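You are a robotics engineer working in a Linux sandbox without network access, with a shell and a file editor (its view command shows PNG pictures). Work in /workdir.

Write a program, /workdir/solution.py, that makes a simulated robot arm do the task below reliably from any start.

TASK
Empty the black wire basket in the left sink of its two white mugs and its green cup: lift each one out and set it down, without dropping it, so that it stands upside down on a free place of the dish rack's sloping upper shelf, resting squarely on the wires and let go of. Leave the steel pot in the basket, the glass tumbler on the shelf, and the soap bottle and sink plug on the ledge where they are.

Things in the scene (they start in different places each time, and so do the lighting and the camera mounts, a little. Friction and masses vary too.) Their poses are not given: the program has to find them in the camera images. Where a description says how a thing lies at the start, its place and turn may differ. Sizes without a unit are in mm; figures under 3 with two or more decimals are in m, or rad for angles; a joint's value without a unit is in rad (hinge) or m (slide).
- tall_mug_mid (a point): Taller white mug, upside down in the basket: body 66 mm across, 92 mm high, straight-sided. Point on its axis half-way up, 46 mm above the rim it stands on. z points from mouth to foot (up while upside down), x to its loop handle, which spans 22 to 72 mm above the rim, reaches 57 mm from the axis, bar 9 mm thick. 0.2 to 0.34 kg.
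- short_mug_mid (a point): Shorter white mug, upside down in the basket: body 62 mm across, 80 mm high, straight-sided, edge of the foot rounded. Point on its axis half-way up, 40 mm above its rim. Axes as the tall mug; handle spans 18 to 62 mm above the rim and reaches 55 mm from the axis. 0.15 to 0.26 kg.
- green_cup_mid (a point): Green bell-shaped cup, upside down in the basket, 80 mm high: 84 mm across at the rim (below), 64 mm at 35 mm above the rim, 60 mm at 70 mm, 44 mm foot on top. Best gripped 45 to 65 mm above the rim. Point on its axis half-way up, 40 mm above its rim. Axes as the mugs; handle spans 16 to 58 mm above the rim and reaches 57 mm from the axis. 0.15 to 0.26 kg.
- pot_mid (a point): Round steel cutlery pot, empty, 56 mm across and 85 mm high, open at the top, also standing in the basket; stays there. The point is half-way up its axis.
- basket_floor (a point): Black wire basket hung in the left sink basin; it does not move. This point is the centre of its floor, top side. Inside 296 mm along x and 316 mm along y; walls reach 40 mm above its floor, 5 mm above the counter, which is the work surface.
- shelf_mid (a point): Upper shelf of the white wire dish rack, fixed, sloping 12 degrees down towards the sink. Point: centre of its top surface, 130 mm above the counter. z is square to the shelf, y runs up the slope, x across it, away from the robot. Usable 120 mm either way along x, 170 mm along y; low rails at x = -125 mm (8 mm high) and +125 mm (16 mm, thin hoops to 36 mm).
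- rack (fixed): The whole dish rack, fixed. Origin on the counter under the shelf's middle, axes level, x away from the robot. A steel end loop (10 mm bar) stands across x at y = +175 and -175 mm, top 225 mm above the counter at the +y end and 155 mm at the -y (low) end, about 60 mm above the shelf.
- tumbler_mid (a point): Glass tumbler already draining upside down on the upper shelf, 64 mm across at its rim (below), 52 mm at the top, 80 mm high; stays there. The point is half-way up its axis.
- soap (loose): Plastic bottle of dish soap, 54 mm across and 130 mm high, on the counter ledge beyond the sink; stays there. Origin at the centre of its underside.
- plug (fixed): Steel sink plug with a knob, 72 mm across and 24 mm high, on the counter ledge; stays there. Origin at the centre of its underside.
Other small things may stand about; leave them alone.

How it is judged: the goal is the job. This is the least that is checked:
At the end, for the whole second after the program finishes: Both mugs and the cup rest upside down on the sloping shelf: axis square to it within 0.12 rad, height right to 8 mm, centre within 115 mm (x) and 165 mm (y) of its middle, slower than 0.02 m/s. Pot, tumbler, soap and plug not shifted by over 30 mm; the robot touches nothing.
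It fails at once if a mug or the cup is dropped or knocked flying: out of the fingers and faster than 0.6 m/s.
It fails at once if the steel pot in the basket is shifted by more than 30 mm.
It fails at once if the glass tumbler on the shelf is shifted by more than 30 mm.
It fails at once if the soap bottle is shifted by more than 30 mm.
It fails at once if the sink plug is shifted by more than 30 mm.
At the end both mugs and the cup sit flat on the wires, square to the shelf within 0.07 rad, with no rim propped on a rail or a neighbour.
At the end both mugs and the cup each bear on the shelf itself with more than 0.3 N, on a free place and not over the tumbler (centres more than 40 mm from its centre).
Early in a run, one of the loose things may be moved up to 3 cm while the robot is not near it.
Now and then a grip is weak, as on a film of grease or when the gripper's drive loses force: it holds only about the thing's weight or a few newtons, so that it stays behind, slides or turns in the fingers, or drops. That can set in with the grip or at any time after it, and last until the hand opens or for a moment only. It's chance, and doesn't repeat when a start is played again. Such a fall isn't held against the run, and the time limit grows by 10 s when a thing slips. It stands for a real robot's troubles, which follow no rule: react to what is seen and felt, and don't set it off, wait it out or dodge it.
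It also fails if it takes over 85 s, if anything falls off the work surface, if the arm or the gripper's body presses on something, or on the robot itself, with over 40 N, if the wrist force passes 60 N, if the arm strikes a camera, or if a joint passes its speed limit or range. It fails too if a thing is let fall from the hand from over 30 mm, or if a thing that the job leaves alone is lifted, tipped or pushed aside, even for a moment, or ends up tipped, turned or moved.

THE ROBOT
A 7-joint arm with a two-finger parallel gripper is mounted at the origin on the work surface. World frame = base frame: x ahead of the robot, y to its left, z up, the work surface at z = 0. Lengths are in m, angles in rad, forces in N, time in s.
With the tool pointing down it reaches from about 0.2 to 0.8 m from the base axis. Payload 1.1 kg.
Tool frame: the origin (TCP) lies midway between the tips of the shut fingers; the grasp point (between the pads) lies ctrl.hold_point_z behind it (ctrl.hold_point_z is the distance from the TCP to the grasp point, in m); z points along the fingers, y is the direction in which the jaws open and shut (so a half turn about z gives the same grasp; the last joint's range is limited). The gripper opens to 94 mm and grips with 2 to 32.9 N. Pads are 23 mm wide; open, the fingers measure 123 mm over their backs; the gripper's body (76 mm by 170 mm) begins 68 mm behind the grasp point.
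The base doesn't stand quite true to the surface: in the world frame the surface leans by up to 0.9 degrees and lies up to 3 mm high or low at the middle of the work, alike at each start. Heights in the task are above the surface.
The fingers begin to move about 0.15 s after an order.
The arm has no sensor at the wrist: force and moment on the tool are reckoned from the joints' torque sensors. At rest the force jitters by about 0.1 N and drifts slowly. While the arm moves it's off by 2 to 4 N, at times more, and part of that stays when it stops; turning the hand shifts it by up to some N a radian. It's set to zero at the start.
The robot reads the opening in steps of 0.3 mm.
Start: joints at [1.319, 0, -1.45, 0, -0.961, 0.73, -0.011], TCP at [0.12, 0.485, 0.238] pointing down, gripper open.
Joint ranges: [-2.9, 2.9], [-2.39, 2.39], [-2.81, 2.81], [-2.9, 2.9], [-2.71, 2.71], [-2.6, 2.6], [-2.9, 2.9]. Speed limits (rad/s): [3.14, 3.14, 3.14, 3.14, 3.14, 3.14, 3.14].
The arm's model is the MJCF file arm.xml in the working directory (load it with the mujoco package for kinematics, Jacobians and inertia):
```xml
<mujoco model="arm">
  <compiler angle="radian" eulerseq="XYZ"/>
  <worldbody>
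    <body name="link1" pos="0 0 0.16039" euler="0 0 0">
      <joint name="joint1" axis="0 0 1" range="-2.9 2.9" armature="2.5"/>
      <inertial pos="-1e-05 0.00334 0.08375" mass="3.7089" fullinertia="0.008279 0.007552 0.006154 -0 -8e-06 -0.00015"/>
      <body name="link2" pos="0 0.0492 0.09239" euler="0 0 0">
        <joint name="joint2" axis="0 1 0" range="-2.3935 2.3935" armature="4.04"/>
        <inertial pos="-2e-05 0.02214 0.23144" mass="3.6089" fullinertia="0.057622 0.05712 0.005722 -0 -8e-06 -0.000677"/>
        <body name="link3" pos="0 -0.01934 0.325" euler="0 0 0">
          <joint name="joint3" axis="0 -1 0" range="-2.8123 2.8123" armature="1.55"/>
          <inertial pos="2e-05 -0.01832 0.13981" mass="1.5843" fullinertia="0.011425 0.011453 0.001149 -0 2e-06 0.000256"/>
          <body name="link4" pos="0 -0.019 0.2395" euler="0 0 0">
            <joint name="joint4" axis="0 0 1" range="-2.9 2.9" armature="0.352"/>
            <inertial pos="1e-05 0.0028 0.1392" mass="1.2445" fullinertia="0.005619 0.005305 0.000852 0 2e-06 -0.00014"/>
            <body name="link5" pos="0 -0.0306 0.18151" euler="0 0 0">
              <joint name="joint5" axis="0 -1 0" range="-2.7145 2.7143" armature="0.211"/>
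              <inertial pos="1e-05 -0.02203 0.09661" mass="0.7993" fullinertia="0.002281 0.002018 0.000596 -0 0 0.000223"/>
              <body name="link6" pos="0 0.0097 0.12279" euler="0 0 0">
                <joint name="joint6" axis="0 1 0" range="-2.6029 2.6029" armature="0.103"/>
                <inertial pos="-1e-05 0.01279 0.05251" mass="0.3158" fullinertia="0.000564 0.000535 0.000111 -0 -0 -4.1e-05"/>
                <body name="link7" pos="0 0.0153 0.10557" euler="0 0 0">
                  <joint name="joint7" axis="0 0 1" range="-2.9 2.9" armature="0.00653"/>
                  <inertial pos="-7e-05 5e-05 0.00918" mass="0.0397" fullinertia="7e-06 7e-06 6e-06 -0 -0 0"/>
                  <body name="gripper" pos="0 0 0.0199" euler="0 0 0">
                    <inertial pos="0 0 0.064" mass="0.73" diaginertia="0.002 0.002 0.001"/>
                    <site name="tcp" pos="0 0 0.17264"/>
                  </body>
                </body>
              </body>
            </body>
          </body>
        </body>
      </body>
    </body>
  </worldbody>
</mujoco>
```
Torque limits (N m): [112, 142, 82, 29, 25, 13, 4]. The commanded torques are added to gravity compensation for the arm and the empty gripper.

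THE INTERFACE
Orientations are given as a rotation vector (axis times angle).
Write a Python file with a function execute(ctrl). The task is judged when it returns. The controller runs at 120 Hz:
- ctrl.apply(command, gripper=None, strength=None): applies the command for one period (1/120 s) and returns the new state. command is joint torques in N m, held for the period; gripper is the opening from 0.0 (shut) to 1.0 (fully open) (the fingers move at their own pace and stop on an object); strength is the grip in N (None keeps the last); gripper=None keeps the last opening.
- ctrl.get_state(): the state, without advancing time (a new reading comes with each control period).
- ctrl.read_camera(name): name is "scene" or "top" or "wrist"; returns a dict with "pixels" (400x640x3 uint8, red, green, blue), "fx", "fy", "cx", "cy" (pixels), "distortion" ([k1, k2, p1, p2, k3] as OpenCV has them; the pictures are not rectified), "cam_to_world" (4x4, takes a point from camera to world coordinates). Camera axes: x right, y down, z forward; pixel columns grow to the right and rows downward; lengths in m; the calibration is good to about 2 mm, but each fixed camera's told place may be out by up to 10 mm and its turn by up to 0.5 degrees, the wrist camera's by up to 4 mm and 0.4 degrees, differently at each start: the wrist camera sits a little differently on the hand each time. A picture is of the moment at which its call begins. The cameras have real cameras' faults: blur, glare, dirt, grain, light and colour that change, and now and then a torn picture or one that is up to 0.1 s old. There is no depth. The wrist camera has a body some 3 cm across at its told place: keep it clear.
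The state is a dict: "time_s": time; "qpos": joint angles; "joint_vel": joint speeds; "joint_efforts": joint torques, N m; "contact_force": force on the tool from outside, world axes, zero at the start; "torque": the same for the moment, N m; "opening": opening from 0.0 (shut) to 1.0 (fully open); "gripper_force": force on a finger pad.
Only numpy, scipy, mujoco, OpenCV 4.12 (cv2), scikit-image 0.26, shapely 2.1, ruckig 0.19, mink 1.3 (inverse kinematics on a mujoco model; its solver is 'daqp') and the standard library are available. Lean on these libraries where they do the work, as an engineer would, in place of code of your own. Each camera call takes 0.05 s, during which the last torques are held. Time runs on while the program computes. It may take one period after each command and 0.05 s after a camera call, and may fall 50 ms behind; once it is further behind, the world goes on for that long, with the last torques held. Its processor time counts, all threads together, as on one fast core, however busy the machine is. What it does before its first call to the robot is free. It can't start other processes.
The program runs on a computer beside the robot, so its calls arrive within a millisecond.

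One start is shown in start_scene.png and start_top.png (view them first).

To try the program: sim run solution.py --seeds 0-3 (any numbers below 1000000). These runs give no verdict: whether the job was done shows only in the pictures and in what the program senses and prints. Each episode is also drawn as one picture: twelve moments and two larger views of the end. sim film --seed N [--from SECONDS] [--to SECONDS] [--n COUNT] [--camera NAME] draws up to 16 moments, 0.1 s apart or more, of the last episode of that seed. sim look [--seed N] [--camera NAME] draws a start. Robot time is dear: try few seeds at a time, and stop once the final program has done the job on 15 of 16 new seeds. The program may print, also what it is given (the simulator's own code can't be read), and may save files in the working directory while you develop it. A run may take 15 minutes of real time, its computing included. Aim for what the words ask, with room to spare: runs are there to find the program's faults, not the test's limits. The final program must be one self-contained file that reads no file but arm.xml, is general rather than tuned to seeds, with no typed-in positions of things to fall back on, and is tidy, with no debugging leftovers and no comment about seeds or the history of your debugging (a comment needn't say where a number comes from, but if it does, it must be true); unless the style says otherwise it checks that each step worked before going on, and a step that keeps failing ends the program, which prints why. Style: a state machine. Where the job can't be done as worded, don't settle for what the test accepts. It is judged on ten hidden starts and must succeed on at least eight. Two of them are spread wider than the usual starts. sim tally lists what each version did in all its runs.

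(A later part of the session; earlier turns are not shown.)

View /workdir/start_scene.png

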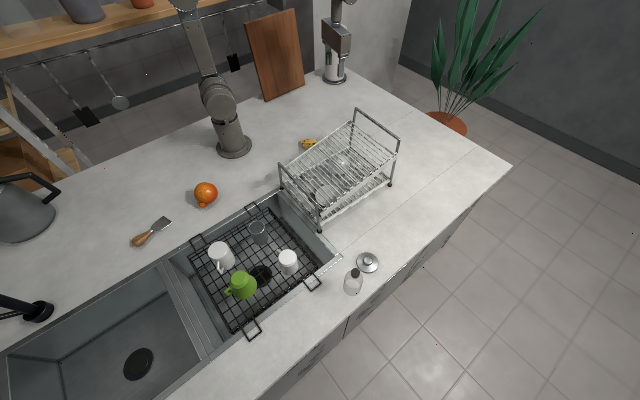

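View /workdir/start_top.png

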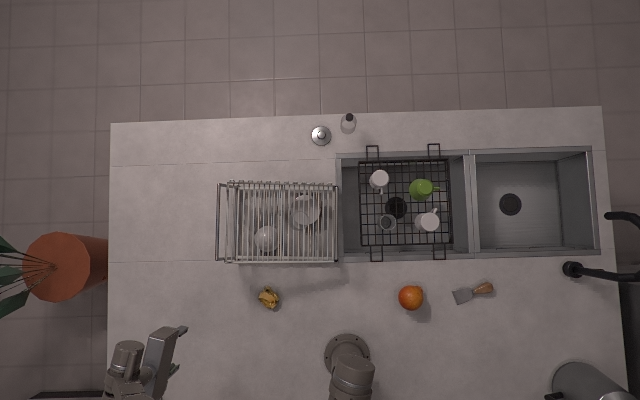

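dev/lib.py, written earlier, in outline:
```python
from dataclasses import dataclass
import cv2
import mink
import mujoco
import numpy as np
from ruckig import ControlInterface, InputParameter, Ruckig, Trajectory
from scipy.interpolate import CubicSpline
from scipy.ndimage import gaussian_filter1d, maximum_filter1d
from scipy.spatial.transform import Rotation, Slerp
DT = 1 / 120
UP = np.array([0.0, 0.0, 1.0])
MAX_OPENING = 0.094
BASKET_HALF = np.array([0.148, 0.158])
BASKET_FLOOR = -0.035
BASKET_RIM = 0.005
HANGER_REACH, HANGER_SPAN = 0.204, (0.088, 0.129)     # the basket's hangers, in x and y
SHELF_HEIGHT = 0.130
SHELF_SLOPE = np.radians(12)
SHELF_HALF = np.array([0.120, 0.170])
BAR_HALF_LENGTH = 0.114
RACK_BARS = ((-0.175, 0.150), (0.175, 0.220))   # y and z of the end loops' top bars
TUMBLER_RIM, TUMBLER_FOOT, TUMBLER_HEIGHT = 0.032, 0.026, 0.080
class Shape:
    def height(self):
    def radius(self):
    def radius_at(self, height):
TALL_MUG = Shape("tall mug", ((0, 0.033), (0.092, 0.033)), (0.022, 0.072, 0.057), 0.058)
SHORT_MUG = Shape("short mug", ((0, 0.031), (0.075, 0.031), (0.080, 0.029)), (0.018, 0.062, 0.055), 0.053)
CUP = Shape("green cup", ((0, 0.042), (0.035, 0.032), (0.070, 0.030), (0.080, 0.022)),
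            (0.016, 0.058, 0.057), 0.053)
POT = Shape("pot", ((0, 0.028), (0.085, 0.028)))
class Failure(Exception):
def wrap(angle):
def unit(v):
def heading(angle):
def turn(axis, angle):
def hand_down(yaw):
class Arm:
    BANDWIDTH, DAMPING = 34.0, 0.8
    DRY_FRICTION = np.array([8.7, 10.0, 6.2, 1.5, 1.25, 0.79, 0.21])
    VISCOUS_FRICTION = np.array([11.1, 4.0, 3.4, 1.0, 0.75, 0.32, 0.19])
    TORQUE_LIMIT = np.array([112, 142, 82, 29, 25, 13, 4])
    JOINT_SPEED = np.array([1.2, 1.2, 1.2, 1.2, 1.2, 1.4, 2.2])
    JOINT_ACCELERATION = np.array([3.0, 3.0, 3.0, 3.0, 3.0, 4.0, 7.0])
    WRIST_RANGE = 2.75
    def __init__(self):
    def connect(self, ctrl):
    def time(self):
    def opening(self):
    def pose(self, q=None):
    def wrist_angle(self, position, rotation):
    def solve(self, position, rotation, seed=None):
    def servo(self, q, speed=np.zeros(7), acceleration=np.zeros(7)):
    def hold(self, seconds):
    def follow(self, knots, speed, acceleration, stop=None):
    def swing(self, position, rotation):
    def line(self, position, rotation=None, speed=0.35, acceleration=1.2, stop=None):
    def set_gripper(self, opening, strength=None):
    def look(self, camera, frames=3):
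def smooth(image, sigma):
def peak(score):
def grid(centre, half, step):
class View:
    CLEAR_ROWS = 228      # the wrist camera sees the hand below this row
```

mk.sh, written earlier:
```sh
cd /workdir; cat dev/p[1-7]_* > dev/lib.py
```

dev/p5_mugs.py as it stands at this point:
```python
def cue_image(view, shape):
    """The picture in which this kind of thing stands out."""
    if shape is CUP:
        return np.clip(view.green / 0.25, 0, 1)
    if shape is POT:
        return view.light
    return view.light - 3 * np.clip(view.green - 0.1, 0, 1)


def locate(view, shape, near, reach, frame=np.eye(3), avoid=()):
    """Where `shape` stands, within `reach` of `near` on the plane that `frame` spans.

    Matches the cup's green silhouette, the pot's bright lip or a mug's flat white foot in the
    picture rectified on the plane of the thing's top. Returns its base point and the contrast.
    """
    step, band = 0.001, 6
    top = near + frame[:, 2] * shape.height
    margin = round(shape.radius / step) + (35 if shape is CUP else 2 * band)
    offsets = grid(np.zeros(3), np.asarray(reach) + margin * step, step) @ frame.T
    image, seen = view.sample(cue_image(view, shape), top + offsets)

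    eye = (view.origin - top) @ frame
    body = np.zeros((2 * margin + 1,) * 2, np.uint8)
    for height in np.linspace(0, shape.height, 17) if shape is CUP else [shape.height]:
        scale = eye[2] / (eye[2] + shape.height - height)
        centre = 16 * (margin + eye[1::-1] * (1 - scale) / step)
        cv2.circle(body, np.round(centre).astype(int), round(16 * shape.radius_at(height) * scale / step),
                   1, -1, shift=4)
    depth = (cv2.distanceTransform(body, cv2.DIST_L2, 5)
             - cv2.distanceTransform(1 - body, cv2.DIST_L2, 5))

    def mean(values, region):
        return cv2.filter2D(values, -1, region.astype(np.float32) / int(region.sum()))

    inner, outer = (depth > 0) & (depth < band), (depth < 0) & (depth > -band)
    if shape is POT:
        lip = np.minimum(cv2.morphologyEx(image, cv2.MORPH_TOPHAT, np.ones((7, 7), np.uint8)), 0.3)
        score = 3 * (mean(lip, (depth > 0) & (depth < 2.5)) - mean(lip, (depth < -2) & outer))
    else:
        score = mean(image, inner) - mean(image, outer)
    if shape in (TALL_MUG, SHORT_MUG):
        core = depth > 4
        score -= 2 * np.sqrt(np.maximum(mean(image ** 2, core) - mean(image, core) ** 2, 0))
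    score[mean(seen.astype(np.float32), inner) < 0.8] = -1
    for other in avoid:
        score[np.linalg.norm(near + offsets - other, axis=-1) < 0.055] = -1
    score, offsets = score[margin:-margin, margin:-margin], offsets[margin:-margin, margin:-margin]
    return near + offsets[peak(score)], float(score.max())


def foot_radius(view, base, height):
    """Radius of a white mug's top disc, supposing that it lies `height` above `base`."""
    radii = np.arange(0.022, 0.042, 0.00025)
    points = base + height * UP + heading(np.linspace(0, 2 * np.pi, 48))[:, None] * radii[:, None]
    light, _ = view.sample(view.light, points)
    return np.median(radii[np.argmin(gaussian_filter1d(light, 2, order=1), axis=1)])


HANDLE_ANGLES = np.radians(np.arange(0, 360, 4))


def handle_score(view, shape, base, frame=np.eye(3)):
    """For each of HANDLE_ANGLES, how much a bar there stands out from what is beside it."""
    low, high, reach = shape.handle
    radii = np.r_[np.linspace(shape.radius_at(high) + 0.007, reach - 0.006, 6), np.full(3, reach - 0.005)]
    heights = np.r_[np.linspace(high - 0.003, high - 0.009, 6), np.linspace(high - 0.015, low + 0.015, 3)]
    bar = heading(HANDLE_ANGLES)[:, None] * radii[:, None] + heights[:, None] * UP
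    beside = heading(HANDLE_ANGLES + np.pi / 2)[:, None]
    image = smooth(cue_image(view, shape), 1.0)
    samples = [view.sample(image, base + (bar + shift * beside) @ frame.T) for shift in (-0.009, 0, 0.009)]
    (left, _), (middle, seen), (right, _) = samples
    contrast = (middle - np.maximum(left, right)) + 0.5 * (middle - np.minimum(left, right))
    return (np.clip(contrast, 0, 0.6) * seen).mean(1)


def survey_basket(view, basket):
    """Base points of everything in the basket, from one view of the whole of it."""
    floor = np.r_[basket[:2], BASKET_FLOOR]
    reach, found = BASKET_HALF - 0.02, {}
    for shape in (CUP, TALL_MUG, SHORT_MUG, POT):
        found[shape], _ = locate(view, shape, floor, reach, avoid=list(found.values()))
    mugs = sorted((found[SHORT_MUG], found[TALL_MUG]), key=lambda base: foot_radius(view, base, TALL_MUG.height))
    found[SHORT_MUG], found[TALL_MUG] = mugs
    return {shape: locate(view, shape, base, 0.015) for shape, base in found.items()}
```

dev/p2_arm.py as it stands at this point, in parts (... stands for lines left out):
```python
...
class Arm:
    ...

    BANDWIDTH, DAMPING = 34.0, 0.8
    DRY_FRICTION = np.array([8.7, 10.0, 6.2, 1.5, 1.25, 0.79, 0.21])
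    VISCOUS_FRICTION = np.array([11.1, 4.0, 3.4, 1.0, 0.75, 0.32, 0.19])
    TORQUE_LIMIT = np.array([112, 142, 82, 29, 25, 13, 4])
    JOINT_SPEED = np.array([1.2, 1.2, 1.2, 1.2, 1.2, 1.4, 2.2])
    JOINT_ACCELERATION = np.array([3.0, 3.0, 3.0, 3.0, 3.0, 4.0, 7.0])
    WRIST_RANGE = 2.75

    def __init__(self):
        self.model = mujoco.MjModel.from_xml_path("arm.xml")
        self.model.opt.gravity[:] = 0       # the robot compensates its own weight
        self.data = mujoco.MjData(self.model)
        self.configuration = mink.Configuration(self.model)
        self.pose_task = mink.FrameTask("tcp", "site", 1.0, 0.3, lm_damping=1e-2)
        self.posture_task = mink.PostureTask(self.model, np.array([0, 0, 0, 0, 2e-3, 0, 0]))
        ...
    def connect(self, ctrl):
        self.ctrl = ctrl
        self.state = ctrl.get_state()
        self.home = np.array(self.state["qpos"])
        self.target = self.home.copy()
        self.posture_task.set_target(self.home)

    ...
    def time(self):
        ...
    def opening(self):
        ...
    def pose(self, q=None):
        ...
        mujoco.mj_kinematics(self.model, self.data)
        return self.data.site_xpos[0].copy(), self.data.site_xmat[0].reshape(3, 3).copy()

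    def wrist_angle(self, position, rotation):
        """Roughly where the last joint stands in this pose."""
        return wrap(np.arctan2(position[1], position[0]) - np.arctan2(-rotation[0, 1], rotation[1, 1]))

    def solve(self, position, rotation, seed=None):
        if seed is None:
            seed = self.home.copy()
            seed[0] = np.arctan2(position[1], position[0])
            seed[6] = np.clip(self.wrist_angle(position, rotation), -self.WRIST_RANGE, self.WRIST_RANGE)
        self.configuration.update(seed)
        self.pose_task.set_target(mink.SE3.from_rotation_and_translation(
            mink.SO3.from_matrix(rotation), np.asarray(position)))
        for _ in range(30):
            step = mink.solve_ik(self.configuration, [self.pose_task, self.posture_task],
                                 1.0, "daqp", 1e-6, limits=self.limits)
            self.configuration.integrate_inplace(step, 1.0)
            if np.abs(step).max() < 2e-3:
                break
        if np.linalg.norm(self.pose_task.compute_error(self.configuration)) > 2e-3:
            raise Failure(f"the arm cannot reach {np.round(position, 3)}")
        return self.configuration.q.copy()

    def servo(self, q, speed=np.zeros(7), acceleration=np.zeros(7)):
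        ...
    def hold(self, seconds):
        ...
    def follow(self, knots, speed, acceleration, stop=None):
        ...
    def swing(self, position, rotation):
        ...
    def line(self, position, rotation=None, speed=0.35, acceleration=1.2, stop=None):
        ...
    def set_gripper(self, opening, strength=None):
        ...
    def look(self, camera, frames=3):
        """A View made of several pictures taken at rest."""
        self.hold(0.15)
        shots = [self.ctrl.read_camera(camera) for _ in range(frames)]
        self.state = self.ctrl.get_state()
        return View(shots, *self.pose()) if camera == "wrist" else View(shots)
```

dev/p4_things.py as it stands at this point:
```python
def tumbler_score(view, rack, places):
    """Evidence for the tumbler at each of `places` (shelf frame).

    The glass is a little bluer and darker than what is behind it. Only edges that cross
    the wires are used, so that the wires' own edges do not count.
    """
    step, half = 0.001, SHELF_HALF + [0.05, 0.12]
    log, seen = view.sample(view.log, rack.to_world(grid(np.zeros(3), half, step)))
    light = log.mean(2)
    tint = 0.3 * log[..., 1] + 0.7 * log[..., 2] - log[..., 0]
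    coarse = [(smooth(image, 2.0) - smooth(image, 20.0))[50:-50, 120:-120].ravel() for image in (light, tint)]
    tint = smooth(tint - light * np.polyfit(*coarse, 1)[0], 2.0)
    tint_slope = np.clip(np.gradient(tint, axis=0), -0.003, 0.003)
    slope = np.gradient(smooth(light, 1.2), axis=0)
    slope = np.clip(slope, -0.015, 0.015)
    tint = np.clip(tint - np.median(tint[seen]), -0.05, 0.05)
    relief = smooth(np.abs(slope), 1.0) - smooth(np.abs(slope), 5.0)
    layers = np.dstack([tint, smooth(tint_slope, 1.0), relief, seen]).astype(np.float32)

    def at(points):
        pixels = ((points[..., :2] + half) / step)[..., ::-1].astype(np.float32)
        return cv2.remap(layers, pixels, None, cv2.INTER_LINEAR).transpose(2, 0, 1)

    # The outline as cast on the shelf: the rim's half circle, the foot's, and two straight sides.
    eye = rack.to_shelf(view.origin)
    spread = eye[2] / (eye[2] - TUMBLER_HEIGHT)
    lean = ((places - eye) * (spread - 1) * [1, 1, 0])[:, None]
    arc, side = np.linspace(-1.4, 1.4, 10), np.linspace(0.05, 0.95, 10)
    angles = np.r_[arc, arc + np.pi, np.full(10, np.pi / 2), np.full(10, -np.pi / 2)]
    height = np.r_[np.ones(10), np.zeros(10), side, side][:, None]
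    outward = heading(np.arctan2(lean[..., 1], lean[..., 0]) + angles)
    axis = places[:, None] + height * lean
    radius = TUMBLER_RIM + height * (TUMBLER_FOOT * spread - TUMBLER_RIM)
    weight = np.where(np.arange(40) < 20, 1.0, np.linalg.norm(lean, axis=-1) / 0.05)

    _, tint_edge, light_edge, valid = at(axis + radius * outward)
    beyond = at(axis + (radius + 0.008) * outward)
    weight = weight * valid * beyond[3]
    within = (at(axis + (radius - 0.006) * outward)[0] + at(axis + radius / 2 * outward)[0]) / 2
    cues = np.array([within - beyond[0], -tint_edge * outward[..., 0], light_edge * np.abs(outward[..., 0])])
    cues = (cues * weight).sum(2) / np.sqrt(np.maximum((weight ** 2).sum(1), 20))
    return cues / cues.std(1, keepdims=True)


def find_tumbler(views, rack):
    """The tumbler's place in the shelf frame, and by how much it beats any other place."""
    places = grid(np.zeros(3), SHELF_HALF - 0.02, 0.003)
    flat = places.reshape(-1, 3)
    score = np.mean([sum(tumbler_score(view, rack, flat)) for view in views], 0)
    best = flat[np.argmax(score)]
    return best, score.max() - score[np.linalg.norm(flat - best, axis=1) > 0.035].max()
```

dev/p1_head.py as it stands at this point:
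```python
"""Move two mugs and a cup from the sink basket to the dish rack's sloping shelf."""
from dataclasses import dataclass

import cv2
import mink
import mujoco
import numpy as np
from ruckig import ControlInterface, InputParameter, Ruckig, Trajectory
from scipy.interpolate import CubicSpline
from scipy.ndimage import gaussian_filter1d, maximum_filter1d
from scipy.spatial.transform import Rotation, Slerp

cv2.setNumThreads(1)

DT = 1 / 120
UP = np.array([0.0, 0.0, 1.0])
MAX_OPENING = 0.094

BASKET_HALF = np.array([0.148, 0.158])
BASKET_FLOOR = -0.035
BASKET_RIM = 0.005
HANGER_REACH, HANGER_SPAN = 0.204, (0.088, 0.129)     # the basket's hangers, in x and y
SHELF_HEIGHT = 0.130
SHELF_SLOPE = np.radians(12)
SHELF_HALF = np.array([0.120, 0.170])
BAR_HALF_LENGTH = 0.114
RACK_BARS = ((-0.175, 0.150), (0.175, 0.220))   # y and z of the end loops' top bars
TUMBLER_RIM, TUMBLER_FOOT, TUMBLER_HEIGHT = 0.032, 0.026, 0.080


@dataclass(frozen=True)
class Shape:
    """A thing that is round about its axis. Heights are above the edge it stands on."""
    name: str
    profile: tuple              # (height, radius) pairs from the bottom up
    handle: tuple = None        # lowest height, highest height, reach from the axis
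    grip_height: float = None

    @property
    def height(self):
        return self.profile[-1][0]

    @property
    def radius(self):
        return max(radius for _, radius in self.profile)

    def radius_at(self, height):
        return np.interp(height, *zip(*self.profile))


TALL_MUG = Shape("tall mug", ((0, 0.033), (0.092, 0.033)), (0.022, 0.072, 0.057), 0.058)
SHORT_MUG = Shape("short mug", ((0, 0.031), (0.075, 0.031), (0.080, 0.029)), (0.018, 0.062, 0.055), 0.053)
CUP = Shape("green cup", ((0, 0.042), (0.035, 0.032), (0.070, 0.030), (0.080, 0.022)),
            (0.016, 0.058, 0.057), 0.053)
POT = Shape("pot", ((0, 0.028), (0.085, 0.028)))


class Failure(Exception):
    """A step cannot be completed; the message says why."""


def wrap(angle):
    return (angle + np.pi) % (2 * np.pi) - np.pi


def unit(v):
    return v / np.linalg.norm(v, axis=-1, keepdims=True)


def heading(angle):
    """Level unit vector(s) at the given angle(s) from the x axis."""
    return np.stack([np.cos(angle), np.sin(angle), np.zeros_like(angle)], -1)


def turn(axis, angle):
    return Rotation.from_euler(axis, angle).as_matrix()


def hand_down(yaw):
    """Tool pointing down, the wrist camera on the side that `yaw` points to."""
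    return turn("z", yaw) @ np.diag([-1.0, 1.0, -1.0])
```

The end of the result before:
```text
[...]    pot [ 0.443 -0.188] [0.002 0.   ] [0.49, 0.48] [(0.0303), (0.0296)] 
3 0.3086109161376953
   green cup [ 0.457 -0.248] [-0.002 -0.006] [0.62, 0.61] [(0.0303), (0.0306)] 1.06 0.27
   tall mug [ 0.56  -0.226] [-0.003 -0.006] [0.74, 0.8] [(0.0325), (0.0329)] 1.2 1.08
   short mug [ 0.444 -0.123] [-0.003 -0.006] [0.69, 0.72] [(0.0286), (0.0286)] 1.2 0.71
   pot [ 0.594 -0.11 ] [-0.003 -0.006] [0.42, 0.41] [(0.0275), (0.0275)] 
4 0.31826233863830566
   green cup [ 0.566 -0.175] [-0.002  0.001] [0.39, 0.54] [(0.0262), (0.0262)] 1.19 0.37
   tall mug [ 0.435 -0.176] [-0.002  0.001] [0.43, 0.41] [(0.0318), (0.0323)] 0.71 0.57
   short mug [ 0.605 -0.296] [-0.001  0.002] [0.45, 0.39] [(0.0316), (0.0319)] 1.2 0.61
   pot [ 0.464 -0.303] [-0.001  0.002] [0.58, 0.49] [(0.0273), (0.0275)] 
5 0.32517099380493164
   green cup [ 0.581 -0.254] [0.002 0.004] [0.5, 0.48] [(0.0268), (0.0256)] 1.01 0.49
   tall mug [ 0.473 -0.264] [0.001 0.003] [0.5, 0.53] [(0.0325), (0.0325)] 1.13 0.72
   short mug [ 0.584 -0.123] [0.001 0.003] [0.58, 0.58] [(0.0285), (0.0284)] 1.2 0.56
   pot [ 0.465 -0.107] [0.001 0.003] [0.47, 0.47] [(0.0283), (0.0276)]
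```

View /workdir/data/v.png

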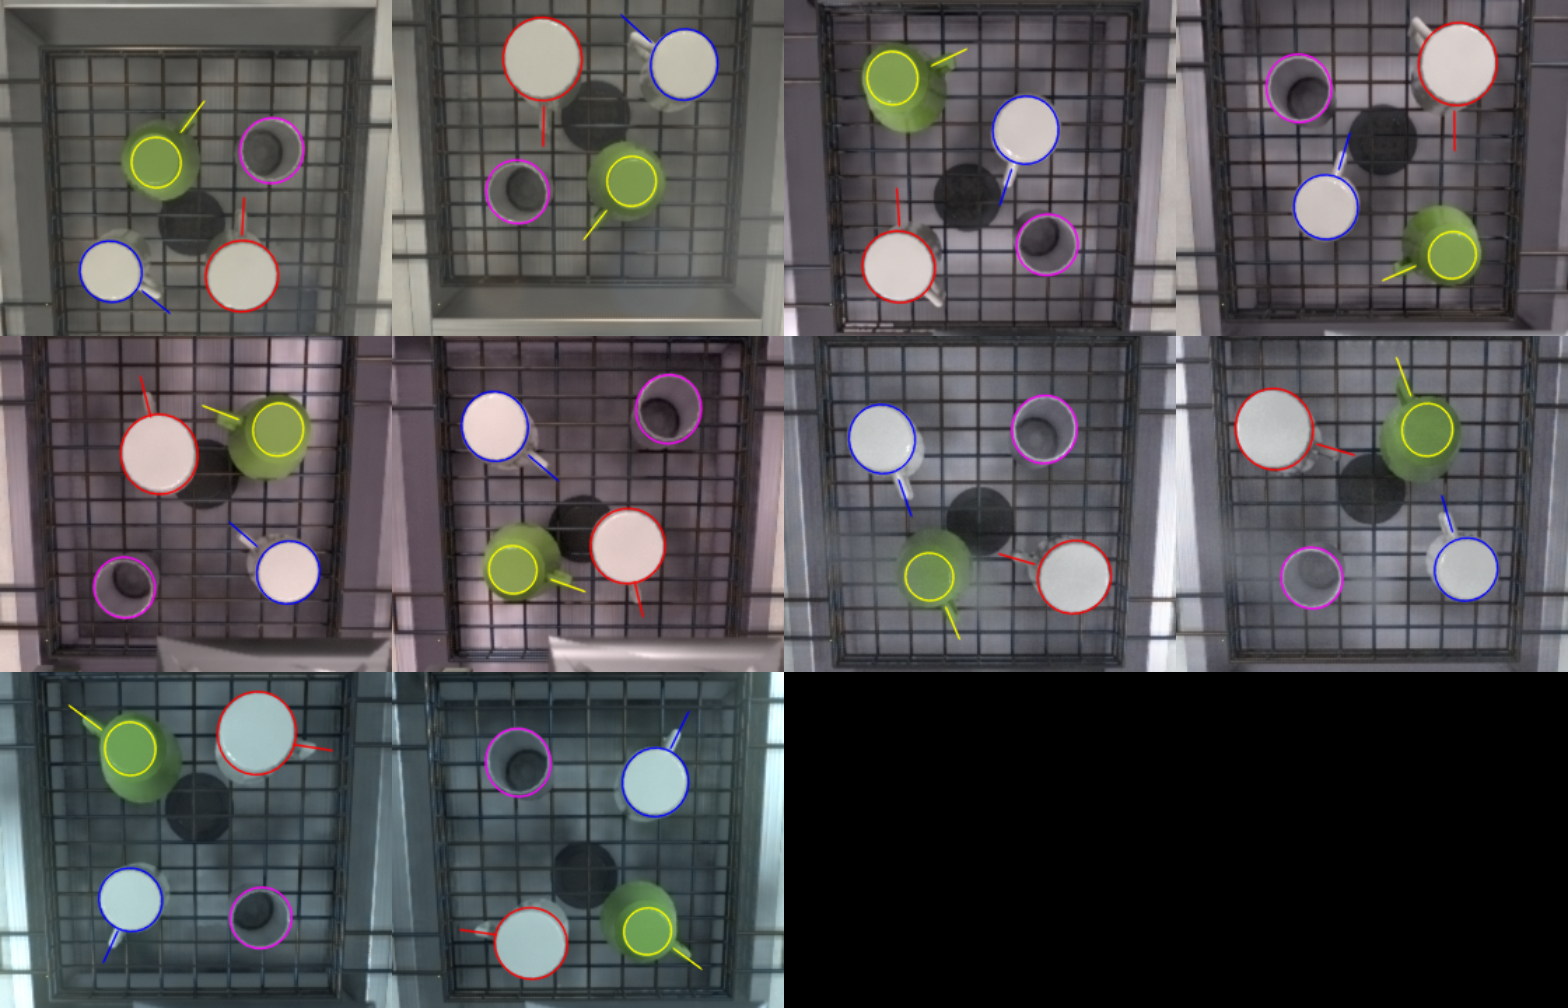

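```bash
cd /workdir; python3 - <<'E'
s=open('dev/p5_mugs.py').read()
s=s.replace("return np.median(radii[np.argmin(gaussian_filter1d(light, 2, order=1), axis=1)])","return np.percentile(radii[np.argmin(gaussian_filter1d(light, 2, order=1), axis=1)], 25)")
s=s.replace('''    contrast = (middle''','''    eye = (view.origin - base) @ frame
    for height in np.linspace(0, shape.height, 6):      # leave out what lines up with the body
        crossing = eye + (bar - eye) * ((eye[2] - height) / (eye[2] - bar[..., 2:]))
        seen &= np.linalg.norm(crossing[..., :2], axis=-1) > shape.radius_at(height) + 0.002 * (shape is not CUP) - 0.005 * (shape is CUP)
    contrast = (middle''').replace(" + 0.002 * (shape is not CUP) - 0.005 * (shape is CUP)"," + 0.002")
s=s.replace("return (np.clip(contrast, 0, 0.6) * seen).mean(1)","return (np.clip(contrast, 0, 0.6) * seen).sum(1) / np.maximum(seen.sum(1), 4)")
open('dev/p5_mugs.py','w').write(s)
E
sh dev/mk.sh; python3 dev/t5.py 1 2 3 4 5| sed 's/np.float..//g;s/array//g'
```

```text
1 0.3211672306060791
   green cup [ 0.547 -0.293] [-0.004  0.006] [0.55, 0.52] [(0.0245), (0.0235)] 1.2 0.14
   tall mug [ 0.47  -0.192] [-0.004  0.006] [0.41, 0.48] [(0.031), (0.0307)] 1.14 0.48
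   short mug [ 0.591 -0.194] [-0.004  0.006] [0.46, 0.48] [(0.0252), (0.0255)] 1.16 0.51
   pot [ 0.445 -0.303] [-0.004  0.005] [0.44, 0.44] [(0.0285), (0.0285)] 
2 0.3209950923919678
   green cup [ 0.58  -0.333] [0.002 0.001] [0.64, 0.61] [(0.0235), (0.0238)] 1.16 0.2
   tall mug [ 0.578 -0.169] [0.002 0.001] [0.43, 0.44] [(0.031), (0.0305)] 1.02 1.0
   short mug [ 0.464 -0.289] [0.002 0.001] [0.58, 0.59] [(0.0278), (0.0273)] 1.2 0.69
   pot [ 0.443 -0.188] [0.002 0.   ] [0.49, 0.48] [(0.0285), (0.0281)] 
3 0.3111605644226074
   green cup [ 0.457 -0.248] [-0.002 -0.006] [0.62, 0.61] [(0.0283), (0.0275)] 1.18 0.21
   tall mug [ 0.56  -0.226] [-0.003 -0.006] [0.74, 0.8] [(0.0322), (0.032)] 1.2 1.08
   short mug [ 0.444 -0.123] [-0.003 -0.006] [0.69, 0.72] [(0.0259), (0.0264)] 1.2 0.71
   pot [ 0.594 -0.11 ] [-0.003 -0.006] [0.42, 0.41] [(0.0273), (0.027)] 
4 0.31107020378112793
   green cup [ 0.566 -0.175] [-0.002  0.001] [0.39, 0.54] [(0.023), (0.023)] 1.19 0.4
   tall mug [ 0.435 -0.176] [-0.002  0.001] [0.43, 0.41] [(0.031), (0.0314)] 0.8 0.67
   short mug [ 0.605 -0.296] [-0.001  0.002] [0.45, 0.39] [(0.0284), (0.0274)] 1.2 0.61
   pot [ 0.464 -0.303] [-0.001  0.002] [0.58, 0.49] [(0.0268), (0.0265)] 
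5 0.297196626663208
   green cup [ 0.581 -0.254] [0.002 0.004] [0.5, 0.48] [(0.0242), (0.024)] 1.01 0.52
   tall mug [ 0.473 -0.264] [0.001 0.003] [0.5, 0.53] [(0.032), (0.0314)] 1.13 0.72
   short mug [ 0.584 -0.123] [0.001 0.003] [0.58, 0.58] [(0.0269), (0.0268)] 1.2 0.56
   pot [ 0.465 -0.107] [0.001 0.003] [0.47, 0.47] [(0.0268), (0.027)]
```

```bash
cd /workdir; cat > dev/t6.py <<'E'
from lib import *
import pickle
np.set_printoptions(precision=2,suppress=True,linewidth=200)
out=[]
for n in (2,3,4):
    o=pickle.load(open('data/c%d.pkl'%n,'rb'));b=find_basket(View(o['top'][0]));V=[View(*o[k]) for k in ('b0','b1')]
    row=[]
    for v in V:
        p=survey_basket(v,b)[TALL_MUG][0];h=handle_score(v,TALL_MUG,p)
        im,_=v.sample(v.log,grid(p+UP*.069,.08,.0005));im=np.exp(im[...,::-1]);im=np.clip(im*110/im.mean(),0,255).astype(np.uint8)
        cv2.polylines(im,[(160+heading(HANDLE_ANGLES)[:,1::-1]*(120+h[:,None]*60)).astype(np.int32)],True,(0,0,255));row.append(im)
    out.append(np.vstack(row))
cv2.imwrite('data/v.png',np.hstack(out))
E
python3 dev/t6.py
```

View /workdir/data/v.png

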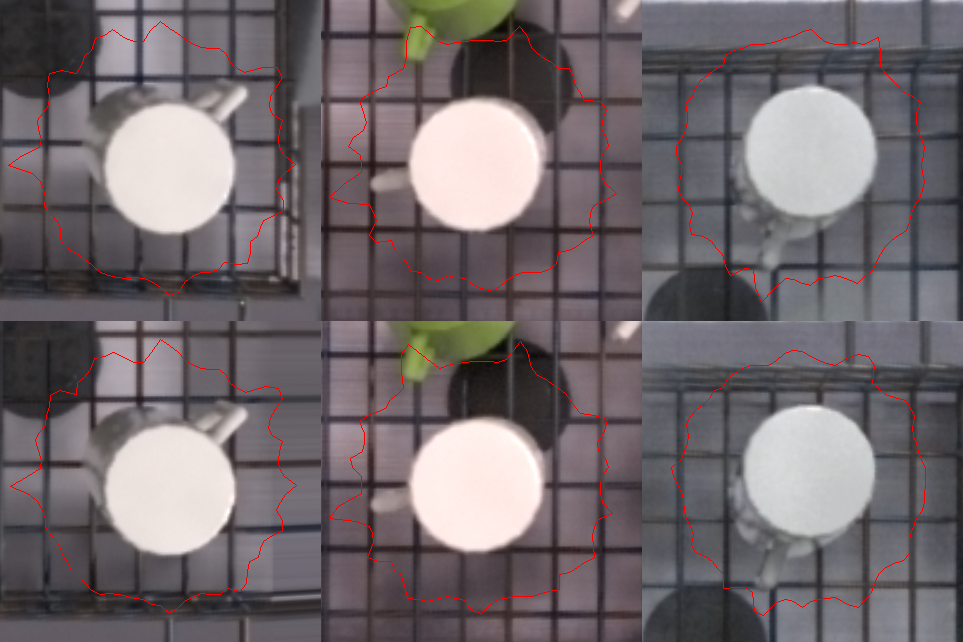

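```bash
cd /workdir; python3 - <<'E'
s=open('dev/p5_mugs.py').read()
s=s.replace("image = smooth(cue_image(view, shape), 1.0)","""wire = 2 * round(0.003 * view.matrix[0, 0] / np.linalg.norm(view.origin - base)) + 1
    image = smooth(cv2.morphologyEx(cue_image(view, shape), cv2.MORPH_CLOSE, np.ones((wire, wire), np.uint8)), 1.0)""")
s=s.replace("(middle - np.maximum(left, right)) + 0.5 * (middle - np.minimum(left, right))","middle - (left + right + np.maximum(left, right)) / 3")
open('dev/p5_mugs.py','w').write(s)
s=open('dev/p2_arm.py').read()
s=s.replace('''        self.posture_task.set_target(self.home)
''','''        self.mount_error = np.zeros(3)      # true minus told place of the wrist camera, tool frame
''')
s=s.replace('''    def solve(self, position, rotation, seed=None):
''','''    def stretch(self, position, rotation):
        """Distance from the shoulder to the wrist in this pose."""
        return np.linalg.norm(position - self.WRIST_TO_TCP * rotation[..., 2] - self.SHOULDER, axis=-1)

    def solve(self, position, rotation, seed=None):
        posture = self.home.copy()      # the forearm's spare joint straightens for long reaches
        posture[4] *= np.interp(self.stretch(position, rotation), (0.66, 0.85), (1.0, 0.25))
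        self.posture_task.set_target(posture)
''').replace("            seed = self.home.copy()\n","            seed = posture.copy()\n")
s=s.replace("    WRIST_RANGE = 2.75\n","    WRIST_RANGE = 2.75\n    SHOULDER, WRIST_TO_TCP, MAX_STRETCH = np.array([0, 0, 0.253]), 0.298, 0.825\n")
s=s.replace('''        return View(shots, *self.pose()) if camera == "wrist" else View(shots)
''','''        if camera != "wrist":
            return View(shots)
        view = View(shots, *self.pose())
        view.origin = view.origin + view.hand_rotation @ self.mount_error
        return view
''')
open('dev/p2_arm.py','w').write(s)
s=open('dev/p4_things.py').read()
s=s[:s.index('def find_tumbler')].replace("return cues / cues.std(1, keepdims=True)","return (cues / cues.std(1, keepdims=True)).sum(0)")
open('dev/p4_things.py','w').write(s)
E
sh dev/mk.sh; python3 dev/t5.py 1 2 3 4 5| sed 's/np.float..//g;s/array//g' | grep -v pot
cat > dev/p6_plan.py <<'E'
# ---------------------------------------------------------------------------- planning

@dataclass
class Thing:
    shape: Shape
    base: np.ndarray            # centre of the edge it stands on
    handle: float = 0.0         # direction of the handle
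    placed: bool = False
    attempts: int = 0


def footprint(shape, base, handle):
    """The thing seen from above, as circles (x, y, radius)."""
    circles = [[*base[:2], shape.radius]]
    if shape.handle:
        circles += [[*(base + heading(handle) * (shape.handle[2] - inset))[:2], 0.006] for inset in (0.006, 0.016)]
    return np.array(circles)


def finger_prints(base, yaw, opening):
    """The fingers of a hand that points down over `base`, as circles."""
    across, along = heading(yaw + np.pi / 2), heading(yaw)
    return np.array([[*(base + side * (opening + FINGER_THICKNESS) / 2 * across + k * along)[:2], 0.009]
                     for side in (-1, 1) for k in (-0.007, 0.007)])


def gap(circles, others):
    distance = np.linalg.norm(circles[:, None, :2] - others[:, :2], axis=-1)
    return (distance - circles[:, None, 2] - others[:, 2]).min()


def plan_grasp(arm, thing, obstacles):
    """Yaw and opening of the hand that keep the fingers farthest from the handle and the neighbours."""
    handle = footprint(thing.shape, thing.base, thing.handle)[1:]
    diameter = 2 * thing.shape.radius_at(thing.shape.grip_height - 0.012)
    azimuth, options = np.arctan2(thing.base[1], thing.base[0]), []
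    for yaw in azimuth + np.linspace(-2.2, 2.2, 56):
        askew = abs(np.sin(yaw - thing.handle))
        for play in (0.013, 0.010, 0.007):
            opening = min(diameter + 2 * play, MAX_OPENING)
            fingers = finger_prints(thing.base, yaw, opening)
            room = min(gap(fingers, obstacles), gap(fingers, handle))
            merit = min(room, 0.018) + 0.8 * play - 0.008 * askew - 0.001 * abs(yaw - azimuth)
            if askew < 0.75:
                options.append((merit, room, yaw, opening))
    return max(options)[1:]


def plan_places(arm, rack, shapes, obstacles):
    """Spots (shelf frame) for `shapes` that are as far as can be from each other, obstacles and rails."""
    spots = grid(np.zeros(3), (0.075, 0.12), 0.015).reshape(-1, 3)
    hover = rack.to_world(spots + HOVER_HEIGHT * UP + 0.045 * UP)
    stretch = arm.stretch(hover, rack.rotation @ hand_down(0))
    spots, stretch = spots[stretch < arm.MAX_STRETCH], stretch[stretch < arm.MAX_STRETCH]
    if not len(spots):
        raise Failure("the shelf is out of reach")
    to_rails = np.min([0.122 - np.abs(spots[:, 0]), 0.170 - spots[:, 1], 0.160 + spots[:, 1]], 0)
    to_obstacles = (np.linalg.norm(spots[:, None, :2] - obstacles[:, :2], axis=-1) - obstacles[:, 2]).min(1)
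    apart = np.linalg.norm(spots[:, None] - spots, axis=-1)

    def crowding(room):
        return np.exp(-room / 0.010).astype(np.float32)

    cost, count = 0, len(shapes)
    for i, shape in enumerate(shapes):
        alone = (crowding(1.6 * (to_rails - shape.radius)) + crowding(to_obstacles - shape.radius - 0.005)
                 + (0.02 * stretch).astype(np.float32))
        cost = cost + np.expand_dims(alone, [k for k in range(count) if k != i])
        for j in range(i):
            pair = crowding(apart - shape.radius - shapes[j].radius)
            cost = cost + np.expand_dims(pair, [k for k in range(count) if k not in (i, j)])
    return spots[list(peak(-cost))]


def plan_place_yaw(arm, rack, shape, spot, handle_in_hand, grasp_wrist, obstacles):
    """Yaw of the hand on the shelf that leaves the handle and the opened fingers most room."""
    opening = 2 * shape.radius_at(shape.grip_height) + 2 * RELEASE_PLAY
    options = []
    for yaw in np.radians(np.arange(0, 360, 5)):
        wrist = arm.wrist_angle(rack.to_world(spot), rack.rotation @ hand_down(yaw))
        if abs(wrist) > arm.WRIST_RANGE - 0.25:
            continue
        handle, fingers = footprint(shape, spot, yaw + handle_in_hand)[1:], finger_prints(spot, yaw, opening)
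        both = np.vstack([handle, fingers])
        to_rails = (np.min([0.125 - np.abs(both[:, 0]), 0.170 - both[:, 1], 0.160 + both[:, 1]], 0) - both[:, 2]).min()
        rooms = np.array([gap(handle, obstacles), gap(fingers, obstacles), 1.3 * to_rails])
        options.append((np.exp(-rooms / 0.010).sum() + 0.015 * abs(wrist - grasp_wrist), rooms.min(), yaw))
    return min(options)[1:]


E
cat > dev/p7_job.py <<'E'
# ---------------------------------------------------------------------------- the job

class Job:
    """The state machine. Each state is a method that returns the next state."""

    def __init__(self, arm, grasp_depth):
        self.arm, self.grasp_depth = arm, grasp_depth
        self.things, self.current = {}, None
        self.places = grid(np.zeros(3), SHELF_HALF - 0.02, 0.003).reshape(-1, 3)
        self.tumblers = []

    def run(self):
        state = self.find_fixtures
        while state:
            state = state()

    def say(self, text):
        print(f"{self.arm.time:5.1f} s  {text}")

    # ---- helpers

    def look_at(self, target, offset, yaw):
        """Wrist view of `target` from `offset`, which is drawn towards the base if that is too far."""
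        offset = np.array(offset, float)
        for _ in range(30):
            pose = viewpoint(self.mount, target, offset, yaw)
            if self.arm.stretch(*pose) < self.arm.MAX_STRETCH - 0.02:
                break
            offset -= 0.015 * unit((target + offset) * [1, 1, 0])
        self.arm.swing(*pose)
        return self.arm.look("wrist")

    def guard(self, limit):
        """A test for whether the force on the tool has changed by more than `limit` since now."""
        rest = self.arm.hold(0.05)
        return lambda: np.linalg.norm(self.arm.state["contact_force"] - rest) > limit

    def shelf_obstacles(self):
        circles = [[*place[:2], TUMBLER_RIM] for place in self.tumblers]
        for thing in self.things.values():
            if thing.placed:
                circles += list(footprint(thing.shape, self.rack.to_shelf(thing.base), thing.handle))
        return np.array(circles)

    def basket_obstacles(self, thing):
        return np.vstack([footprint(other.shape, other.base, other.handle)
                          for other in self.things.values() if other is not thing and not other.placed])

    def waiting(self):
        return [thing for thing in self.things.values() if thing.shape.handle and not thing.placed]

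    def holding(self):
        shape = self.current.shape
        return abs(self.arm.opening - 2 * shape.radius_at(shape.grip_height)) < 0.008

    # ---- states

    def find_fixtures(self):
        top, wrist = self.arm.look("top"), self.arm.look("wrist", 1)
        to_hand = wrist.hand_rotation.T
        self.mount = to_hand @ (wrist.origin - wrist.hand_position), to_hand @ wrist.rotation
        self.basket, self.rack = find_basket(top), find_rack(top)
        self.say(f"basket at {self.basket[:2].round(3)}, rack at {self.rack.centre[:2].round(3)}")
        self.arm.line(wrist.hand_position * [1, 1, 0] + 0.37 * UP)
        return self.inspect_basket

    def inspect_basket(self):
        """Two views half a turn apart: their mean is free of the wrist camera's sideways error."""
        views = [self.look_at(self.basket + 0.04 * UP, 0.47 * UP, yaw) for yaw in (np.pi / 2, -np.pi / 2)]
        first, second = (survey_basket(view, self.basket) for view in views)
        self.say(str({s.name: (round(first[s][1], 2), round(second[s][1], 2)) for s in first}))
        shift = np.median([first[shape][0] - second[shape][0] for shape in first], 0) / 2
        self.arm.mount_error += views[1].hand_rotation.T @ shift
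        for shape, (base, _) in second.items():
            thing = self.things[shape] = Thing(shape, base + shift)
            if shape.handle:
                thing.handle = HANDLE_ANGLES[np.argmax(handle_score(views[1], shape, base))]
        self.say(f"{shift.round(4)} " + str({s.name: (t.base.round(3), round(t.handle, 2)) for s, t in self.things.items()}))
        return self.inspect_rack

    def inspect_rack(self):
        views = []
        for offset in RACK_VIEWS:
            views.append(self.look_at(self.rack.centre + 0.03 * UP, offset, self.rack.yaw))
            if len(views) < 3:
                continue
            if len(views) == 3:
                self.rack = refine_rack(views, refine_rack(views, self.rack, 0.04), 0.02)
                scores = [tumbler_score(view, self.rack, self.places) for view in views[:-1]]
            scores.append(tumbler_score(views[-1], self.rack, self.places))
            score = np.sum(scores, 0) / np.sqrt(len(scores))
            best = self.places[np.argmax(score)]
            lead = score.max() - score[np.linalg.norm(self.places - best, axis=1) > 0.04].max()
            self.say(f"rack {self.rack.centre.round(3)} {self.rack.yaw:.3f} tumbler at {best[:2].round(3)} on the shelf, lead {lead:.1f}")
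            if lead > 7:
                break
        self.tumblers = [best]
        return self.choose

    def choose(self):
        if not self.waiting():
            return None
        self.current = max(self.waiting(), key=lambda thing: min(plan_grasp(self.arm, thing, self.basket_obstacles(thing))[0], 0.018) + 0.01 * thing.shape.height)
        return self.aim

    def aim(self):
        thing = self.current
        thing.attempts += 1
        if thing.attempts > 4:
            raise Failure(f"no luck with the {thing.shape.name}")
        _, yaw, _ = plan_grasp(self.arm, thing, self.basket_obstacles(thing))
        view = self.look_at(thing.base + thing.shape.height * UP, 0.34 * UP, yaw)
        for other in self.things.values():
            if not other.placed:
                base, contrast = locate(view, other.shape, other.base, 0.036)
                self.say(f"  {other.shape.name} {(base - other.base).round(3)} {contrast:.2f}")
                if contrast > 0.2:
                    other.base = base
        score = handle_score(view, thing.shape, thing.base)
        handle = HANDLE_ANGLES[np.argmax(score)]
        self.say(f"  handle {thing.handle:.2f} -> {handle:.2f} {score.max():.2f} {score[np.abs(wrap(HANDLE_ANGLES - handle)) > 0.5].max():.2f}")
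        thing.handle = handle
        return self.grasp

    def grasp(self):
        arm, thing = self.arm, self.current
        room, yaw, opening = plan_grasp(arm, thing, self.basket_obstacles(thing))
        self.handle_in_hand = thing.handle - yaw
        shapes = [thing.shape] + [other.shape for other in self.waiting() if other is not thing]
        spots = plan_places(arm, self.rack, shapes, self.shelf_obstacles())
        reserved = [[*spot[:2], shape.radius] for spot, shape in zip(spots[1:], shapes[1:])]
        self.spot = spots[0]
        place_room, self.place_yaw = plan_place_yaw(
            arm, self.rack, thing.shape, self.spot, self.handle_in_hand,
            arm.wrist_angle(thing.base, hand_down(yaw)), np.vstack([self.shelf_obstacles()] + reserved))
        self.say(f"grasp {thing.shape.name} room {room:.3f} yaw {yaw:.2f} open {opening:.3f}; spots {spots[:, :2].round(3).tolist()} room {place_room:.3f}")
        arm.set_gripper(opening, GRIP_FORCE)
        arm.line(thing.base + 0.115 * UP, hand_down(yaw))
        if arm.line(thing.base + (thing.shape.grip_height - self.grasp_depth) * UP, speed=0.1, stop=self.guard(8)):
            self.say("blocked")
            arm.line(thing.base + 0.2 * UP)
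            return self.aim
        before = arm.hold(0.1)
        arm.set_gripper(0, GRIP_FORCE)
        after = arm.hold(0.8)
        self.say(f"  shut {arm.opening:.4f} {arm.state['gripper_force']:.1f} {(after - before).round(1)}")
        if not self.holding():
            return self.let_go
        return self.lift

    def let_go(self):
        arm = self.arm
        arm.set_gripper(0.088)
        arm.hold(0.8)
        arm.line(arm.pose()[0] * [1, 1, 0] + 0.26 * UP)
        return self.aim

    def lift(self):
        arm, thing = self.arm, self.current
        arm.look("wrist", 1)
        start = arm.pose(arm.target)[0]
        arm.payload = 2.2
        arm.line(start + (CARRY_HEIGHT - BASKET_FLOOR) * UP, stop=lambda: not self.holding())
        arm.look("wrist", 1)
        self.say(f"  lifted {arm.opening:.4f}")
        if not self.holding():
            arm.payload = 0
            return self.let_go
        return self.carry

    def place_pose(self, height):
        """Tool pose with the rim of the held thing `height` above its spot."""
        up = height + self.current.shape.grip_height - self.grasp_depth
        return self.rack.to_world(self.spot + up * UP), self.rack.rotation @ hand_down(self.place_yaw)

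    def carry(self):
        self.arm.line(*self.place_pose(HOVER_HEIGHT), speed=0.45)
        self.arm.look("wrist", 1)
        self.say(f"  carried {self.arm.opening:.4f}")
        if not self.holding():
            raise Failure("lost")
        return self.set_down

    def set_down(self):
        arm = self.arm
        if not arm.line(*self.place_pose(0.04), speed=0.2, stop=self.guard(8)):
            touched = arm.line(*self.place_pose(-0.012), speed=0.03, acceleration=0.5, stop=self.guard(6))
        height = (arm.pose()[0] - self.place_pose(0)[0]) @ self.rack.normal
        self.say(f"  down {touched} {height:.4f} {arm.hold(0.1).round(1)} {arm.opening:.4f}")
        arm.look("wrist", 1)
        return self.release

    def release(self):
        arm, thing = self.arm, self.current
        arm.set_gripper(arm.opening + 2 * RELEASE_PLAY)
        arm.payload = 0
        arm.hold(0.6)
        arm.line(*self.place_pose(0.13), speed=0.25)
        thing.base, thing.handle = self.rack.to_world(self.spot), self.place_yaw + self.handle_in_hand
        thing.placed = True
        return self.verify

    def verify(self):
        thing = self.current
        view = self.look_at(self.rack.centre + 0.03 * UP, RACK_VIEWS[len(self.waiting()) % 2 * 2], self.rack.yaw)
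        base, contrast = locate(view, thing.shape, thing.base, 0.03, self.rack.rotation)
        self.say(f"  verify {(base - thing.base).round(3)} {contrast:.2f}")
        return self.choose


def execute(ctrl):
    arm = Arm()
    arm.connect(ctrl)
    try:
        Job(arm, ctrl.hold_point_z).run()
    except Failure as reason:
        print(f"Stopped: {reason}")
    arm.hold(0.2)
E
python3 - <<'E'
s=open('/workdir/dev/p1_head.py').read()
s=s.replace('''MAX_OPENING = 0.094
''','''MAX_OPENING = 0.094
FINGER_THICKNESS = 0.0145
GRIP_FORCE = 30.0
RELEASE_PLAY = 0.008        # how far each finger backs off to let go
CARRY_HEIGHT = 0.235        # of a carried rim above the counter, on leaving the basket
HOVER_HEIGHT = 0.122        # of a carried rim above the shelf, before it is lowered
RACK_VIEWS = ((0, -0.14, 0.44), (-0.10, 0, 0.44), (0, 0.13, 0.44),
              (-0.08, 0.20, 0.42), (0.06, 0.04, 0.44), (-0.08, -0.22, 0.40))
''')
open('/workdir/dev/p1_head.py','w').write(s)
E
cat > dev/rec.py <<'E'
import numpy as np, pickle, os, time, types, sys
def execute(ctrl):
    mod=types.ModuleType('sol'); sys.modules['sol']=mod; exec(compile(open('dev/lib.py').read(),'lib.py','exec'),mod.__dict__)
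    log=[];views=[];cmd=[np.nan]
    class C:
        hold_point_z=ctrl.hold_point_z
        get_state=staticmethod(ctrl.get_state); read_camera=staticmethod(ctrl.read_camera)
        def apply(s,t,gripper=None,strength=None):
            st=ctrl.apply(t,gripper=gripper,strength=strength)
            log.append(np.r_[st['time_s'],st['qpos'],st['contact_force'],st['torque'],st['opening']*.094,st['gripper_force'],np.nan if gripper is None else gripper*.094]); return st
    init=mod.View.__init__
    def rec(self,*a):
        views.append((log[-1][0] if log else 0,sys._getframe(2).f_code.co_name+'/'+sys._getframe(3).f_code.co_name,a)); init(self,*a)
    mod.View.__init__=rec
    try: mod.execute(C())
    finally:
        name='data/r%d.pkl'%(time.time()*10%1e7); print(name)
        pickle.dump(dict(log=np.array(log),views=views),open(name,'wb'))
E
sh dev/mk.sh; sim run dev/rec.py --seeds 4
```

```text
1 0.2975003719329834
   green cup [ 0.547 -0.293] [-0.004  0.006] [0.55, 0.52] [(0.0245), (0.0235)] 1.13 0.1
   tall mug [ 0.47  -0.192] [-0.004  0.006] [0.41, 0.48] [(0.031), (0.0307)] 0.56 0.37
   short mug [ 0.591 -0.194] [-0.004  0.006] [0.46, 0.48] [(0.0252), (0.0255)] 0.88 0.13
2 0.2820117473602295
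   green cup [ 0.58  -0.333] [0.002 0.001] [0.64, 0.61] [(0.0235), (0.0238)] 0.86 0.14
   tall mug [ 0.578 -0.169] [0.002 0.001] [0.43, 0.44] [(0.031), (0.0305)] 0.79 0.3
   short mug [ 0.464 -0.289] [0.002 0.001] [0.58, 0.59] [(0.0278), (0.0273)] 1.2 0.12
3 0.31603002548217773
   green cup [ 0.457 -0.248] [-0.002 -0.006] [0.62, 0.61] [(0.0283), (0.0275)] 1.08 0.17
   tall mug [ 0.56  -0.226] [-0.003 -0.006] [0.74, 0.8] [(0.0322), (0.032)] 0.58 0.49
   short mug [ 0.444 -0.123] [-0.003 -0.006] [0.69, 0.72] [(0.0259), (0.0264)] 1.11 0.19
4 0.28141164779663086
   green cup [ 0.566 -0.175] [-0.002  0.001] [0.39, 0.54] [(0.023), (0.023)] 1.06 0.26
   tall mug [ 0.435 -0.176] [-0.002  0.001] [0.43, 0.41] [(0.031), (0.0314)] 0.34 0.24
   short mug [ 0.605 -0.296] [-0.001  0.002] [0.45, 0.39] [(0.0284), (0.0274)] 0.99 0.13
5 0.31024885177612305
   green cup [ 0.581 -0.254] [0.002 0.004] [0.5, 0.48] [(0.0242), (0.024)] 0.7 0.36
   tall mug [ 0.473 -0.264] [0.001 0.003] [0.5, 0.53] [(0.032), (0.0314)] 0.74 0.39
   short mug [ 0.584 -0.123] [0.001 0.003] [0.58, 0.58] [(0.0269), (0.0268)] 1.2 0.16
seed 4: ran (51.43 s, 0.92 s of it while the program computed)
  peaks (forces smoothed over 0.04 s; joint_speed as a share of its limit): {'wrist_N': 9.75, 'joint_speed': 0.7}
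  printed:
      0.5 s  basket at [ 0.532 -0.212], rack at [0.618 0.332]
      6.1 s  {'green cup': (0.6, 0.6), 'tall mug': (0.5, 0.47), 'short mug': (0.57, 0.58), 'pot': (0.41, 0.42)}
      6.1 s  [-0.0005  0.0005  0.    ] {'green cup': (array([ 0.584, -0.144, -0.035]), np.float64(2.02)), 'tall mug': (array([ 0.473, -0.15 , -0.035]), np.float64(4.82)), 'short mug': (array([ 0.512, -0.256, -0.035]), np.float64(3.49)), 'pot': (array([ 0.608, -0.28 , -0.035]), 0.0)}
     10.2 s  rack [0.622 0.332 0.13 ] 0.004 tumbler at [0.    0.024] on the shelf, lead 24.6
     12.2 s    green cup [0.    0.001 0.   ] 0.68
     12.2 s    tall mug [-0.001  0.001  0.   ] 0.54
     12.2 s    short mug [-0.017  0.014  0.   ] -0.38
     12.2 s    pot [-0.036 -0.036  0.   ] -1.00
     12.2 s    handle 4.82 -> 4.82 0.60 0.30
     12.2 s  grasp tall mug room 0.018 yaw -0.91 open 0.092; spots [[-0.06, -0.09], [0.06, -0.09], [-0.06, 0.105]] room 0.022
     15.1 s    shut 0.0658 30.0 [0.1 0.2 0.2]
     16.8 s    lifted 0.0658
     18.3 s    carried 0.0658
     20.7 s    down True 0.0024 [ 1.   2.  10.2] 0.0658
     23.5 s    verify [0.001 0.001 0.   ] 0.19
     24.7 s    green cup [-0.001  0.     0.   ] 0.58
     24.7 s    short mug [0.002 0.001 0.   ] 0.49
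     24.7 s    pot [-0.036 -0.036  0.   ] -1.00
     24.7 s    handle 2.02 -> 1.95 0.60 0.06
     24.7 s  grasp green cup room 0.046 yaw -1.16 open 0.089; spots [[0.06, -0.09], [-0.06, 0.105]] room 0.027
     27.6 s    shut 0.0611 29.9 [0.3 0.2 0.5]
     29.3 s    lifted 0.0611
     30.8 s    carried 0.0611
     33.2 s    down True 0.0027 [0.2 0.9 6.9] 0.0611
     36.2 s    verify [0. 0. 0.] 0.60
     38.2 s    short mug [-0.001 -0.003  0.   ] 0.62
     38.2 s    pot [0.001 0.    0.   ] 0.30
     38.2 s    handle 3.49 -> 3.42 0.60 0.11
     38.2 s  grasp short mug room 0.042 yaw 0.29 open 0.088; spots [[-0.06, 0.105]] room 0.024
     41.1 s    shut 0.0625 30.0 [0.1 0.2 0.3]
     42.7 s    lifted 0.0619
     44.9 s    carried 0.0619
     47.1 s    down True 0.0085 [2.8 2.1 8. ] 0.0619
     49.9 s    verify [-0.002 -0.002 -0.   ] 0.12
    data/r2146228.pkl
seed 4 drawn, picture: /workdir/pics/film_9_4.png
1 run
```

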